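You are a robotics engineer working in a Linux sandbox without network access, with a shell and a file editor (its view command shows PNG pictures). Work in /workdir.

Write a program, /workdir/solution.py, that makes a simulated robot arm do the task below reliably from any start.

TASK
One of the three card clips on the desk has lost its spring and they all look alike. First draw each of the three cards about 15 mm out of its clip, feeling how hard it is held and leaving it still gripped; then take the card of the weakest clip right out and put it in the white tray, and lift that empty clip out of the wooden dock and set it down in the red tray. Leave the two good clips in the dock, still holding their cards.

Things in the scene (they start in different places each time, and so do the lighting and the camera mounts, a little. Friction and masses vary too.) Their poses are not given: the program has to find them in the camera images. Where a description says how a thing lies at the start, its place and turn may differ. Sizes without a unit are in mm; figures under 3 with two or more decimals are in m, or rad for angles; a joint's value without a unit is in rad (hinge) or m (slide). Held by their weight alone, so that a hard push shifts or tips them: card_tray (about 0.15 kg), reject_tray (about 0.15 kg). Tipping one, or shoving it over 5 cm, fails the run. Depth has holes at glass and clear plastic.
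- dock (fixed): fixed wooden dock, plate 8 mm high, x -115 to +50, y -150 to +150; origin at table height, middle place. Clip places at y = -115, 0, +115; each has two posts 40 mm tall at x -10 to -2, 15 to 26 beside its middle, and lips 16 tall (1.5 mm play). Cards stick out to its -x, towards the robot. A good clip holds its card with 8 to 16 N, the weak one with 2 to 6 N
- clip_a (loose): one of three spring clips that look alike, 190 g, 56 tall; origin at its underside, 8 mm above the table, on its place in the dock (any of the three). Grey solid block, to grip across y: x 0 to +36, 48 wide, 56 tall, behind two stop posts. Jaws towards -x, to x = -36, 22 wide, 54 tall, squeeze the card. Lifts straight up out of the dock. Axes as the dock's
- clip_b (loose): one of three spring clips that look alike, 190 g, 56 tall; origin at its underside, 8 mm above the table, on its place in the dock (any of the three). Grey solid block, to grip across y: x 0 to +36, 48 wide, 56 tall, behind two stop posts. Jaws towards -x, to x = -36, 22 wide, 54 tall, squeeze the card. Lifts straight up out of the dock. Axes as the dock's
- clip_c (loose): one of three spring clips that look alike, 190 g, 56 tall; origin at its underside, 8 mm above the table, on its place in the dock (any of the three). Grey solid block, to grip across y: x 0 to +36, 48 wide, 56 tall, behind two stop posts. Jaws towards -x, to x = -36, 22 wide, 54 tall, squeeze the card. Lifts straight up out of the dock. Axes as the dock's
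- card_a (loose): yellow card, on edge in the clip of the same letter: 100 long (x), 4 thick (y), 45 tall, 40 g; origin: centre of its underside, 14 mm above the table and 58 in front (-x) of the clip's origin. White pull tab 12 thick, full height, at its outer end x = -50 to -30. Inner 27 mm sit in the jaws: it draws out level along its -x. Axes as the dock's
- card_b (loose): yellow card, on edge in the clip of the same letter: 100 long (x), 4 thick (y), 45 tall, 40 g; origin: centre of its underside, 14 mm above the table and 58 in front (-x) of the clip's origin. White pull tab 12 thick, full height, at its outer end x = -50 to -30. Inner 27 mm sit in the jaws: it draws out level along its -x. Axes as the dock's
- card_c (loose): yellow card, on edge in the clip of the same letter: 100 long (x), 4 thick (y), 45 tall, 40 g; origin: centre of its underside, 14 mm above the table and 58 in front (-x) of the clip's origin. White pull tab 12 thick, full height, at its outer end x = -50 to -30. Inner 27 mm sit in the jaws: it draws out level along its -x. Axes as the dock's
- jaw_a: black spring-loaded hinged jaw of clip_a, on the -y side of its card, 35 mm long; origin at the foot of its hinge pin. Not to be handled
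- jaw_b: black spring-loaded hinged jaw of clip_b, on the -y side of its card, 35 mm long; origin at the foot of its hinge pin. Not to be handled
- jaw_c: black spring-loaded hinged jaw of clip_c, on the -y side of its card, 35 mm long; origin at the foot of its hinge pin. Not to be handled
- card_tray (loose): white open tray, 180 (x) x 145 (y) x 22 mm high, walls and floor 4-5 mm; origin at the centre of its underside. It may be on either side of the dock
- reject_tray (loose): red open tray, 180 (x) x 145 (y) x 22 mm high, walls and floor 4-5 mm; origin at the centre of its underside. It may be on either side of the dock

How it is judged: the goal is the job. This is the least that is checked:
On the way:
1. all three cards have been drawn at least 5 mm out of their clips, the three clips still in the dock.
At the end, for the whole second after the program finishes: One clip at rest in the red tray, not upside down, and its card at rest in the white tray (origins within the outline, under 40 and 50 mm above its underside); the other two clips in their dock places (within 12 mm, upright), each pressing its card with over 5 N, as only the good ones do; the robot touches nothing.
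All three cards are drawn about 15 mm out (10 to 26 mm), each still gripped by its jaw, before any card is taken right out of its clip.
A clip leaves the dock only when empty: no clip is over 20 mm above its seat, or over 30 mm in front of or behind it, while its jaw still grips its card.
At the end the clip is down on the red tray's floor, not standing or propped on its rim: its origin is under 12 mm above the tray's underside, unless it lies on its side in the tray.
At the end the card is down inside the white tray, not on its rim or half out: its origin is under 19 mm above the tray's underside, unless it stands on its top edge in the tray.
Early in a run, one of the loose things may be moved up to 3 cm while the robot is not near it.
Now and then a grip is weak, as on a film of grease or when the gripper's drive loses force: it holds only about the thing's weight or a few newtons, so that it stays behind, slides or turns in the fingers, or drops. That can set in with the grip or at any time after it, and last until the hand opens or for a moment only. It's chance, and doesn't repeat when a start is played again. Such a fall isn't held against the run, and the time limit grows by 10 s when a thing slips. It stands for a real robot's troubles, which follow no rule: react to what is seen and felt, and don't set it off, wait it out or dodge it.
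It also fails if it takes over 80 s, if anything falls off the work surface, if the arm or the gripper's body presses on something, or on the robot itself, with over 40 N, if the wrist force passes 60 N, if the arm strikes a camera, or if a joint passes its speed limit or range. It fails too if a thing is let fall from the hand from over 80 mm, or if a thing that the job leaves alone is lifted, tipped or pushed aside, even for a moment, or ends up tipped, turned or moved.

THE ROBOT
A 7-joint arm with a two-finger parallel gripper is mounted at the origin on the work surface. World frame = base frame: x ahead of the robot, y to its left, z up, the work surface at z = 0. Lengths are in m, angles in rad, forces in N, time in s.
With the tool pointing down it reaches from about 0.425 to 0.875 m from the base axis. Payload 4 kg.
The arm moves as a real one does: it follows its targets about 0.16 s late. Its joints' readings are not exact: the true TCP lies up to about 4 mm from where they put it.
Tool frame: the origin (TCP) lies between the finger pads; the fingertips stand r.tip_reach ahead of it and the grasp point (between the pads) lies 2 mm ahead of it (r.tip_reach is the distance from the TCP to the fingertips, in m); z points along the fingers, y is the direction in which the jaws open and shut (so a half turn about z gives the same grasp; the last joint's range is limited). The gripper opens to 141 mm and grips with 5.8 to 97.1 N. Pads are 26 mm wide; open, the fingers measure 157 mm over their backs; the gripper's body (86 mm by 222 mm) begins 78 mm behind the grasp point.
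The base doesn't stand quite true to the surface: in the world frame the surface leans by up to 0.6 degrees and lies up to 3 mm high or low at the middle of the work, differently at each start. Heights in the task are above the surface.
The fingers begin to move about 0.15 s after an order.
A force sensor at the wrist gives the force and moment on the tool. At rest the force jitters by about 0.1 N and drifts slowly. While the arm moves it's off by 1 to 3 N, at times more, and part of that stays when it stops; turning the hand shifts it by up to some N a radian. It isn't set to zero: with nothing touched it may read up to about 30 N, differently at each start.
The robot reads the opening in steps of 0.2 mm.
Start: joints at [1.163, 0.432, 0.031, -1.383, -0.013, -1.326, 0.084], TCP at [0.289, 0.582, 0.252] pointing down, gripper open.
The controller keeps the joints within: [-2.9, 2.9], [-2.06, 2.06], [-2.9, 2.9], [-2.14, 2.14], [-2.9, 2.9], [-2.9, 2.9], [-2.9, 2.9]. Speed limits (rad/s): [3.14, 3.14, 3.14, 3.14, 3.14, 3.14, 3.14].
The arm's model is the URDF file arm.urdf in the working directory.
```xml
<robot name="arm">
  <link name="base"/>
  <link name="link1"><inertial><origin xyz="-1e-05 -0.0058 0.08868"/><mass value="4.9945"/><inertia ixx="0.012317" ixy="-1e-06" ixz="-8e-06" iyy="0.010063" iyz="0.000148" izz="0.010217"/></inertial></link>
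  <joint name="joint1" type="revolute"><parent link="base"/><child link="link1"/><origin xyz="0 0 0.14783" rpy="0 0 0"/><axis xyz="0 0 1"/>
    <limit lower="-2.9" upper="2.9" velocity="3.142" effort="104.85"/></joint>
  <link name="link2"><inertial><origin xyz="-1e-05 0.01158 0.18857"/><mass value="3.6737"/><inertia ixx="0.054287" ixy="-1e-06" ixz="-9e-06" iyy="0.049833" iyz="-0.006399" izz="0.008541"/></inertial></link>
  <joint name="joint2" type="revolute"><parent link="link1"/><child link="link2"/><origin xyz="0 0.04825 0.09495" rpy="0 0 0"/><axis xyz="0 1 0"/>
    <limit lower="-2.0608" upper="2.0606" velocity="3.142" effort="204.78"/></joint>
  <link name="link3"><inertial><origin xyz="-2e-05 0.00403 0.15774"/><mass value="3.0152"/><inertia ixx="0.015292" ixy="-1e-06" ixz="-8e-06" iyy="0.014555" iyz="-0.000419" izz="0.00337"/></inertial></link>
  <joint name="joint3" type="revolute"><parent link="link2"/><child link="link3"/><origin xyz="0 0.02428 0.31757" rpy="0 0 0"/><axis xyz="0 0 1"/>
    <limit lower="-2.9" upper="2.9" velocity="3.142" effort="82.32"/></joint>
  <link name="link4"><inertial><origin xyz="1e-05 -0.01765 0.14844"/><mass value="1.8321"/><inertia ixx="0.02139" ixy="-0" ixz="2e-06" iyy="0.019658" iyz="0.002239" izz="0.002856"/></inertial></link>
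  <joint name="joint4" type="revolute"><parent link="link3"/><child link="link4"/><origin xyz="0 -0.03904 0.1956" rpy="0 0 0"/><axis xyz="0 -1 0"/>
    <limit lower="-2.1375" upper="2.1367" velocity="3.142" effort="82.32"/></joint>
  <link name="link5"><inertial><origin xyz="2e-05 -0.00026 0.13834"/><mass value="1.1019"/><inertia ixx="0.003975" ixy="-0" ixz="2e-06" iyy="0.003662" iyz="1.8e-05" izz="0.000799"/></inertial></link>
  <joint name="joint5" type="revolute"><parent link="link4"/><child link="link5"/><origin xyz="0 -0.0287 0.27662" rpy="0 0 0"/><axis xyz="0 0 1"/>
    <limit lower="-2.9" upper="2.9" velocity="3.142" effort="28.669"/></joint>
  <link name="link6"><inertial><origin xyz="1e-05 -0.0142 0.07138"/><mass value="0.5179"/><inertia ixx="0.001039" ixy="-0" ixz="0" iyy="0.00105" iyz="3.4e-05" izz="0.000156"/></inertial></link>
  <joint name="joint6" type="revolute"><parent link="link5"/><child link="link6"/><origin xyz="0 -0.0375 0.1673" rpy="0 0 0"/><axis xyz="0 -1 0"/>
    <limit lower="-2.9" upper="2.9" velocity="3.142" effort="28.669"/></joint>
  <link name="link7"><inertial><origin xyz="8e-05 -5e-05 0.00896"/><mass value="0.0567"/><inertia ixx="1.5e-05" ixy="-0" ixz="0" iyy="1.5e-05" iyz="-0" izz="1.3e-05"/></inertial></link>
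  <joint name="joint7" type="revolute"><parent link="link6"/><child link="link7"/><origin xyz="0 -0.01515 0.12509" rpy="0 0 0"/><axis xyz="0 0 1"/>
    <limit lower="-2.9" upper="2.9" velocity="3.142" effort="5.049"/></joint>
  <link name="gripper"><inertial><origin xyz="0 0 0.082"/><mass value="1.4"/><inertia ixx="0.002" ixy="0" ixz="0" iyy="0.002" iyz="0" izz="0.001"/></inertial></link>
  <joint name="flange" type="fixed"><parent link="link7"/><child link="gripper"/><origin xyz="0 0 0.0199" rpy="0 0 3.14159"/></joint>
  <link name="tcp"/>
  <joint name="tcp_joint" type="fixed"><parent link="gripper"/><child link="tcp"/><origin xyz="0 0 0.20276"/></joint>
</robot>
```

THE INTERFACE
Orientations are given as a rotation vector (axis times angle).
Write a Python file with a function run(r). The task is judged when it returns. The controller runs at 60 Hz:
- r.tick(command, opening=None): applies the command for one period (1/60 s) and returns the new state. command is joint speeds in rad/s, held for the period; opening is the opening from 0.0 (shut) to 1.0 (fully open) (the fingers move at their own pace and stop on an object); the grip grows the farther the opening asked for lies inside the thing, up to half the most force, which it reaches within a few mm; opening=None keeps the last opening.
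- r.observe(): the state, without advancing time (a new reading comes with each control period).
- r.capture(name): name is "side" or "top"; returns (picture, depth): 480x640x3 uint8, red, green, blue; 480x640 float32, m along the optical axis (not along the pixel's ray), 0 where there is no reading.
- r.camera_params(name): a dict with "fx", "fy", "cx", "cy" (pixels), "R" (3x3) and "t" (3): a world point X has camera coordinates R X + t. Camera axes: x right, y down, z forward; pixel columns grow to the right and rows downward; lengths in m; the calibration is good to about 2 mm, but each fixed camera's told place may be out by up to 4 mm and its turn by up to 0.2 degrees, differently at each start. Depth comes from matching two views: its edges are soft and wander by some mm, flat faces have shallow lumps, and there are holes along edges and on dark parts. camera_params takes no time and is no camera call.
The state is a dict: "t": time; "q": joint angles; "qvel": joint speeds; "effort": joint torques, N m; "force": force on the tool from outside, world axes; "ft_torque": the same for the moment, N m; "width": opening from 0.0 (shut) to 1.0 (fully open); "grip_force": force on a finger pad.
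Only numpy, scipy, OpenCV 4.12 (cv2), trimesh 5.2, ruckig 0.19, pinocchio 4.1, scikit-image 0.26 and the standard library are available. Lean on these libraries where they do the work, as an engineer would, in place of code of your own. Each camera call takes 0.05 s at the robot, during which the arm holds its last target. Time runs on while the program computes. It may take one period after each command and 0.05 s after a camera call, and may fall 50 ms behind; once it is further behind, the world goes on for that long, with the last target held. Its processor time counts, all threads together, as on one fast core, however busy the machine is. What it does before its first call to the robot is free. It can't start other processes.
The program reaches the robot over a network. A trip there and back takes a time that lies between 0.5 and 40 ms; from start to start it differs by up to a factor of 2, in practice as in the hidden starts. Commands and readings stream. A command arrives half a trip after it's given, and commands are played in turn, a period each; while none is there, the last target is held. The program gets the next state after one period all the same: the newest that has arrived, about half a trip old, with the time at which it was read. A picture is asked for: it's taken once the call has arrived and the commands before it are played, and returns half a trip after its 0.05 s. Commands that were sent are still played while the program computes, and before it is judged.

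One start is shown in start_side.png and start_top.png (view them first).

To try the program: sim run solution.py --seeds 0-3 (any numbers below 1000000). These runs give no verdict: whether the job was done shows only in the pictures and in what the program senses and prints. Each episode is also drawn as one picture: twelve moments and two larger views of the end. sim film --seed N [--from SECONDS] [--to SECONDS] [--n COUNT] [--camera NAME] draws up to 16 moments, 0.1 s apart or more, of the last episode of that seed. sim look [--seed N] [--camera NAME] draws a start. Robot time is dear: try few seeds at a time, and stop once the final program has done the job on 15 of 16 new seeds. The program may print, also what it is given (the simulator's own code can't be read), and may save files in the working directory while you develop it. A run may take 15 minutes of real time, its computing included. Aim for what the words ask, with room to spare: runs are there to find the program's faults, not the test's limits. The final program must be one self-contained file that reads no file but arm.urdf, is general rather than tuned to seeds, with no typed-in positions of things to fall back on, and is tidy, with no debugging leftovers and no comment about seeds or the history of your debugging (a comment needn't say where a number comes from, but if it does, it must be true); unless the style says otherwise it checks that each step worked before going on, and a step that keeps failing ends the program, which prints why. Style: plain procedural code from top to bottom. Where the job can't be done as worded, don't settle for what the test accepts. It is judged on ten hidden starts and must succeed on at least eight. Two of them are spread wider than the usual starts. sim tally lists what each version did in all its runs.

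View /workdir/start_side.png

View /workdir/start_top.png

```bash
cd /workdir; ls -la; sim --help; sim run --help; sim look --help; nproc
```

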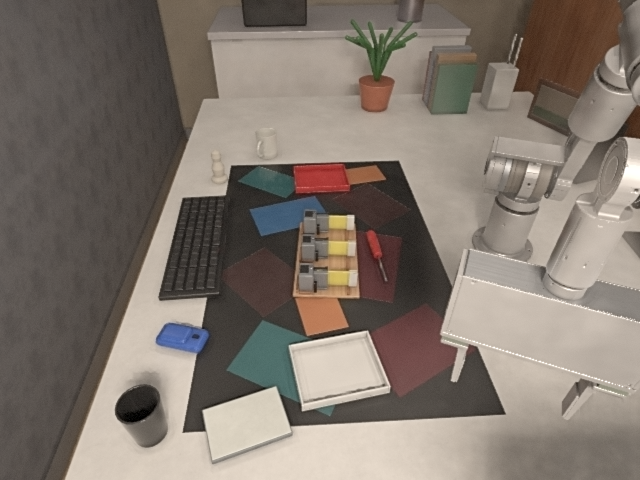

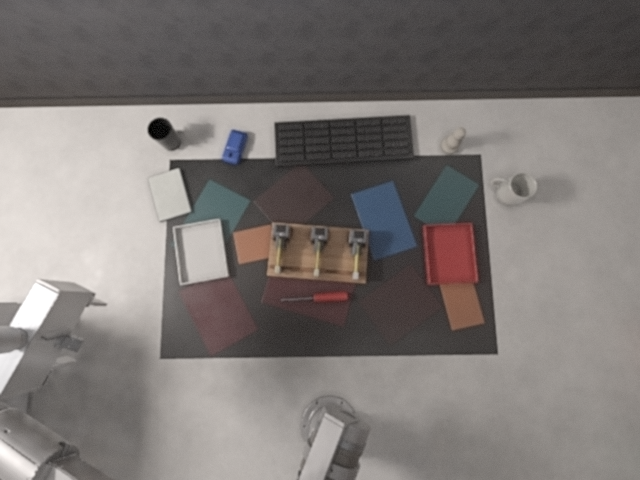

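```text
total 764
drwxr-xr-x  3 agent agent   4096 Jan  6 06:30 .
drwxr-xr-x 23 root  root    4096 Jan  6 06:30 ..
-rw-r--r--  1 agent agent   3473 Jan  1  1970 arm.urdf
drwxr-xr-x  2 agent agent   4096 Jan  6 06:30 pics
-rw-r--r--  1 agent agent 393805 Jan  1  1970 start_side.png
-rw-r--r--  1 agent agent 366698 Jan  1  1970 start_top.png
usage: sim [-h] {run,look,film,tally} ...

positional arguments:
  {run,look,film,tally}

options:
  -h, --help            show this help message and exit
usage: sim run [-h] [--seeds SEEDS] [--film] program

positional arguments:
  program

options:
  -h, --help     show this help message and exit
  --seeds SEEDS
  --film
usage: sim look [-h] [--seed SEED] [--camera CAMERA]

options:
  -h, --help       show this help message and exit
  --seed SEED
  --camera CAMERA
4
```

```bash
cd /workdir; mkdir -p data; cat > cap.py <<'E'
import numpy as np, pickle, os, time
def run(r):
    d={'s':r.observe(),'tip':r.tip_reach}
    for n in ('side','top'):
        d[n]=[r.capture(n) for _ in range(3)]
        d[n+'_p']=r.camera_params(n)
    print(d['s'],d['tip'],d['side_p'],d['top_p'], [a for a in dir(r) if a[0]!='_'])
    pickle.dump(d,open('data/c_%d.pkl'%(time.time()*1000),'wb'))
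E
sim run cap.py --seeds 0-7; ls data pics; which python python3; python3 -c "import cv2, pinocchio, ruckig; import matplotlib"
```

```text
seed 0: ran (1.77 s)
  peaks (forces smoothed over 0.04 s; joint_speed as a share of its limit): {'wrist_N': 0.02, 'joint_speed': 0.0}
  printed:
    {'t': 0.0, 'q': array([ 1.16273623,  0.43251097,  0.03426173, -1.38340697, -0.00978912,
           -1.32359301,  0.08568307]), 'qvel': array([-0.00054077, -0.00053428, -0.0003561 ,  0.00071828,  0.00050071,
            0.00066312,  0.00020689]), 'effort': array([-3.29412774e-01, -4.44170031e+01, -1.89935844e+00,  1.88096806e+01,
           -1.21723864e+00, -1.86001499e-01,  2.05433601e-02]), 'force': array([ 2.8613207 ,  5.20100076, -8.69263715]), 'ft_torque': array([ 0.11587193, -0.16266252, -0.06103543]), 'grip_force': 0.0, 'width': 1.0006831767719897} 0.014 {'fx': 431.05620586708443, 'fy': 431.05620586708443, 'cx': 314.3964282293457, 'cy': 242.52737339344577, 'R': array([[-0.99925983,  0.03513907,  0.01565351],
           [ 0.01011753,  0.6326696 , -0.77435574],
           [-0.03711364, -0.77362421, -0.63255684]]), 't': array([0.52874934, 0.03156078, 1.1890245 ])} {'fx': 387.26866917302493, 'fy': 387.26866917302493, 'cx': 317.6320605423853, 'cy': 239.7379191828651, 'R': array([[-0.00589936, -0.99997638, -0.00352562],
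           [-0.98922988,  0.00635153, -0.14623237],
           [ 0.14625131,  0.00262497, -0.98924399]]), 't': array([-9.06935006e-04,  5.28241734e-01,  1.10904460e+00])} ['IKError', 'camera_params', 'capture', 'observe', 'tick', 'tip_reach']
seed 1: ran (1.7 s)
  peaks (forces smoothed over 0.04 s; joint_speed as a share of its limit): {'wrist_N': 0.64, 'joint_speed': 0.0}
  printed:
    {'t': 0.0, 'q': array([ 1.16644282,  0.43252385,  0.0343026 , -1.38342034, -0.01315064,
           -1.32687035,  0.08583129]), 'qvel': array([-0.00483096, -0.00014066, -0.00265961,  0.00181679, -0.00183621,
           -0.00061726, -0.00048332]), 'effort': array([-3.68869201e-01, -4.40542475e+01, -1.89223719e+00,  1.88563959e+01,
           -1.59837940e+00, -5.74431304e-02,  2.01174869e-02]), 'force': array([ 0.69205876, -5.171062  , -2.2472555 ]), 'ft_torque': array([-0.05058872,  0.01376584, -0.06433356]), 'grip_force': 0.0, 'width': 1.0006831767719897} 0.014 {'fx': 431.05620586708443, 'fy': 431.05620586708443, 'cx': 314.3964282293457, 'cy': 242.52737339344577, 'R': array([[-0.99779417,  0.06572254, -0.00934539],
           [ 0.04888718,  0.63225394, -0.77321731],
           [-0.04490915, -0.77196859, -0.63407228]]), 't': array([5.24732168e-01, 7.37064493e-04, 1.21182099e+00])} {'fx': 387.26866917302493, 'fy': 387.26866917302493, 'cx': 317.6320605423853, 'cy': 239.7379191828651, 'R': array([[-0.02004329, -0.99979746, -0.00181843],
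           [-0.98895989,  0.02009305, -0.1468149 ],
           [ 0.1468217 , -0.00114429, -0.98916231]]), 't': array([0.01912394, 0.52643446, 1.13057966])} ['IKError', 'camera_params', 'capture', 'observe', 'tick', 'tip_reach']
seed 2: ran (1.79 s)
  peaks (forces smoothed over 0.04 s; joint_speed as a share of its limit): {'wrist_N': 0.01, 'joint_speed': 0.0}
  printed:
    {'t': 0.0, 'q': array([ 1.16116772,  0.43252982,  0.03426035, -1.38340823, -0.01324483,
           -1.32343165,  0.08567614]), 'qvel': array([ 4.77737583e-04,  9.64929205e-06,  4.32351966e-05,  1.54197154e-04,
           -1.49434890e-04,  7.30356852e-04,  2.33947645e-04]), 'effort': array([-3.04243383e-02, -4.44930207e+01, -1.92294796e+00,  1.87942062e+01,
           -1.60709197e+00, -1.10289321e-01, -2.03868039e-03]), 'force': array([-0.21660187, -1.79554016, -7.51641703]), 'ft_torque': array([ 0.07646164,  0.10077888, -0.0276538 ]), 'grip_force': 0.0, 'width': 1.0006831767719897} 0.014 {'fx': 431.05620586708443, 'fy': 431.05620586708443, 'cx': 314.3964282293457, 'cy': 242.52737339344577, 'R': array([[-0.99970893,  0.02403217,  0.00212267],
           [ 0.0138465 ,  0.64358894, -0.76524607],
           [-0.01975665, -0.76499394, -0.64373437]]), 't': array([0.54243417, 0.02842535, 1.21386104])} {'fx': 387.26866917302493, 'fy': 387.26866917302493, 'cx': 317.6320605423853, 'cy': 239.7379191828651, 'R': array([[ 0.01475281, -0.99967689,  0.0206994 ],
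           [-0.98835888, -0.01771459, -0.15110563],
           [ 0.15142348, -0.0182292 , -0.98830088]]), 't': array([-0.01119152,  0.52973176,  1.12959469])} ['IKError', 'camera_params', 'capture', 'observe', 'tick', 'tip_reach']
seed 3: ran (1.78 s)
  peaks (forces smoothed over 0.04 s; joint_speed as a share of its limit): {'wrist_N': 0.1, 'joint_speed': 0.0}
  printed:
    {'t': 0.0, 'q': array([ 1.1597582 ,  0.43743946,  0.03424782, -1.38344716, -0.01318409,
           -1.32336585,  0.08529568]), 'qvel': array([ 0.00070231,  0.00032617,  0.00010268,  0.00081302,  0.00030137,
           -0.00050764,  0.00019331]), 'effort': array([ 7.29456041e-02, -3.41718017e+01, -1.83348740e+00,  1.87514664e+01,
           -1.58802101e+00, -1.53307090e-01,  1.47761308e-02]), 'force': array([2.51959751, 0.13551858, 0.51978458]), 'ft_torque': array([ 0.00279967, -0.03806667, -0.02067748]), 'grip_force': 0.0, 'width': 1.0006831767719897} 0.014 {'fx': 431.05620586708443, 'fy': 431.05620586708443, 'cx': 314.3964282293457, 'cy': 242.52737339344577, 'R': array([[-0.99935973,  0.03569372, -0.00246717],
           [ 0.02374077,  0.60994916, -0.79208485],
           [-0.02676761, -0.79163627, -0.61040602]]), 't': array([0.5132912 , 0.03766599, 1.19577297])} {'fx': 387.26866917302493, 'fy': 387.26866917302493, 'cx': 317.6320605423853, 'cy': 239.7379191828651, 'R': array([[ 0.02328899, -0.99966693, -0.01111991],
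           [-0.99120642, -0.02163977, -0.13054334],
           [ 0.13025923,  0.01406235, -0.99138024]]), 't': array([0.01171441, 0.50916594, 1.13805547])} ['IKError', 'camera_params', 'capture', 'observe', 'tick', 'tip_reach']
seed 4: ran (1.73 s)
  peaks (forces smoothed over 0.04 s; joint_speed as a share of its limit): {'wrist_N': 0.74, 'joint_speed': 0.0}
  printed:
    {'t': 0.0, 'q': array([ 1.16621731,  0.43732284,  0.03410651, -1.38810851, -0.01326587,
           -1.3235252 ,  0.08570703]), 'qvel': array([ 6.37613871e-03, -7.84570876e-03, -1.50813191e-03,  4.90322052e-03,
           -2.17506707e-03, -2.85756155e-05, -1.48401462e-04]), 'effort': array([-1.93619375e-01, -3.37559268e+01, -2.10287124e+00,  1.47606004e+01,
           -1.56263450e+00, -6.34268663e-02,  3.23419612e-03]), 'force': array([-6.43588846, -0.67077978, -1.87060054]), 'ft_torque': array([ 0.01011848,  0.19260873, -0.06485665]), 'grip_force': 0.0, 'width': 1.0006831767719897} 0.014 {'fx': 431.05620586708443, 'fy': 431.05620586708443, 'cx': 314.3964282293457, 'cy': 242.52737339344577, 'R': array([[-0.9961017 ,  0.0875632 ,  0.01068163],
           [ 0.04767778,  0.63629958, -0.76996732],
           [-0.07421752, -0.76645648, -0.63799391]]), 't': array([0.50454742, 0.02361524, 1.21893098])} {'fx': 387.26866917302493, 'fy': 387.26866917302493, 'cx': 317.6320605423853, 'cy': 239.7379191828651, 'R': array([[ 0.01314006, -0.999843  , -0.01188795],
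           [-0.98839685, -0.01118855, -0.15148096],
           [ 0.15132416,  0.01374048, -0.98838869]]), 't': array([0.00814855, 0.53088395, 1.13531013])} ['IKError', 'camera_params', 'capture', 'observe', 'tick', 'tip_reach']
seed 5: ran (1.77 s)
  peaks (forces smoothed over 0.04 s; joint_speed as a share of its limit): {'wrist_N': 0.1, 'joint_speed': 0.0}
  printed:
    {'t': 0.0, 'q': array([ 1.16610225,  0.43251087,  0.03423727, -1.38344246, -0.01322758,
           -1.32348925,  0.08573624]), 'qvel': array([ 2.58559623e-03, -8.37373065e-04,  2.99434364e-04,  7.47802756e-04,
            1.67365192e-04, -7.62399641e-04, -7.12191671e-05]), 'effort': array([-3.50701290e-01, -4.45378031e+01, -1.93295156e+00,  1.87692337e+01,
           -1.61346039e+00, -1.14972961e-01,  2.56462511e-02]), 'force': array([ 1.06600319, -6.07224278, -1.23220166]), 'ft_torque': array([-0.36607093, -0.11296612,  0.254211  ]), 'grip_force': 0.0, 'width': 1.0006831767719897} 0.014 {'fx': 431.05620586708443, 'fy': 431.05620586708443, 'cx': 314.3964282293457, 'cy': 242.52737339344577, 'R': array([[-0.99823392,  0.05588945, -0.02013483],
           [ 0.05082581,  0.62804357, -0.77651659],
           [-0.03075354, -0.77616857, -0.62977502]]), 't': array([0.52090625, 0.0229633 , 1.20309857])} {'fx': 387.26866917302493, 'fy': 387.26866917302493, 'cx': 317.6320605423853, 'cy': 239.7379191828651, 'R': array([[-0.01476136, -0.99985687,  0.0082664 ],
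           [-0.98984288,  0.01344342, -0.14152858],
           [ 0.1413972 , -0.0102716 , -0.98989965]]), 't': array([0.006924  , 0.51819901, 1.12301183])} ['IKError', 'camera_params', 'capture', 'observe', 'tick', 'tip_reach']
seed 6: ran (1.75 s)
  peaks (forces smoothed over 0.04 s; joint_speed as a share of its limit): {'wrist_N': 0.48, 'joint_speed': 0.0}
  printed:
    {'t': 0.0, 'q': array([ 1.16580945,  0.43251348,  0.03418244, -1.3881669 , -0.00986179,
           -1.3237704 ,  0.08577336]), 'qvel': array([ 1.19064303e-02, -7.26368408e-04, -3.26965361e-04, -1.56522044e-04,
           -2.17842763e-06,  7.93052754e-05, -1.78242773e-04]), 'effort': array([-5.21856695e-01, -4.41455603e+01, -1.90618904e+00,  1.47367639e+01,
           -1.22719261e+00, -7.95376732e-02,  1.09524223e-02]), 'force': array([-2.59168061,  7.0159567 ,  0.75632849]), 'ft_torque': array([0.18834917, 0.06686479, 0.02681363]), 'grip_force': 0.0, 'width': 1.0006831767719897} 0.014 {'fx': 431.05620586708443, 'fy': 431.05620586708443, 'cx': 314.3964282293457, 'cy': 242.52737339344577, 'R': array([[-0.99825268,  0.05271772,  0.02669146],
           [ 0.01179387,  0.62038039, -0.78421239],
           [-0.05790074, -0.78252733, -0.61991813]]), 't': array([0.51026239, 0.05396209, 1.20543794])} {'fx': 387.26866917302493, 'fy': 387.26866917302493, 'cx': 317.6320605423853, 'cy': 239.7379191828651, 'R': array([[ 1.18929390e-02, -9.99929232e-01,  2.98712055e-04],
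           [-9.92399031e-01, -1.18399684e-02, -1.22490727e-01],
           [ 1.22485595e-01,  1.16033318e-03, -9.92469613e-01]]), 't': array([-0.01188751,  0.53326714,  1.13323955])} ['IKError', 'camera_params', 'capture', 'observe', 'tick', 'tip_reach']
seed 7: ran (1.79 s)
  peaks (forces smoothed over 0.04 s; joint_speed as a share of its limit): {'wrist_N': 0.66, 'joint_speed': 0.0}
  printed:
    {'t': 0.0, 'q': array([ 1.1597828 ,  0.43733338,  0.03422835, -1.38819992, -0.01309278,
           -1.32352785,  0.0854529 ]), 'qvel': array([ 8.57027580e-04, -6.98930747e-03,  9.13541044e-05,  5.11500358e-03,
           -9.63213529e-04,  6.26588406e-04,  2.63404490e-04]), 'effort': array([ 8.16287299e-02, -3.41342444e+01, -1.92212592e+00,  1.47235161e+01,
           -1.64459350e+00, -1.41615606e-01,  1.31066857e-02]), 'force': array([ 1.49318376, -4.90965196,  0.50815211]), 'ft_torque': array([-0.11109708, -0.0292311 ,  0.00664089]), 'grip_force': 0.0, 'width': 1.0006831767719897} 0.014 {'fx': 431.05620586708443, 'fy': 431.05620586708443, 'cx': 314.3964282293457, 'cy': 242.52737339344577, 'R': array([[-0.99741668,  0.06685185, -0.02628287],
           [ 0.0637805 ,  0.65587708, -0.7521684 ],
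           [-0.03304551, -0.75190165, -0.65844659]]), 't': array([ 0.51129905, -0.01508976,  1.19445643])} {'fx': 387.26866917302493, 'fy': 387.26866917302493, 'cx': 317.6320605423853, 'cy': 239.7379191828651, 'R': array([[ 0.02875328, -0.99937923, -0.02035688],
           [-0.98643559, -0.02507649, -0.16222205],
           [ 0.16161086,  0.02474517, -0.98654427]]), 't': array([0.00554916, 0.52325449, 1.10824695])} ['IKError', 'camera_params', 'capture', 'observe', 'tick', 'tip_reach']
8 run
data:
c_1799217060961.pkl
c_1799217061302.pkl
c_1799217061305.pkl
c_1799217061339.pkl
c_1799217066241.pkl
c_1799217066671.pkl
c_1799217066699.pkl
c_1799217066702.pkl

pics:
/bin/python
/bin/python3
Traceback (most recent call last):
  File "<string>", line 1, in <module>
    import cv2, pinocchio, ruckig; import matplotlib
                                   ^^^^^^^^^^^^^^^^^
ModuleNotFoundError: No module named 'matplotlib'
```

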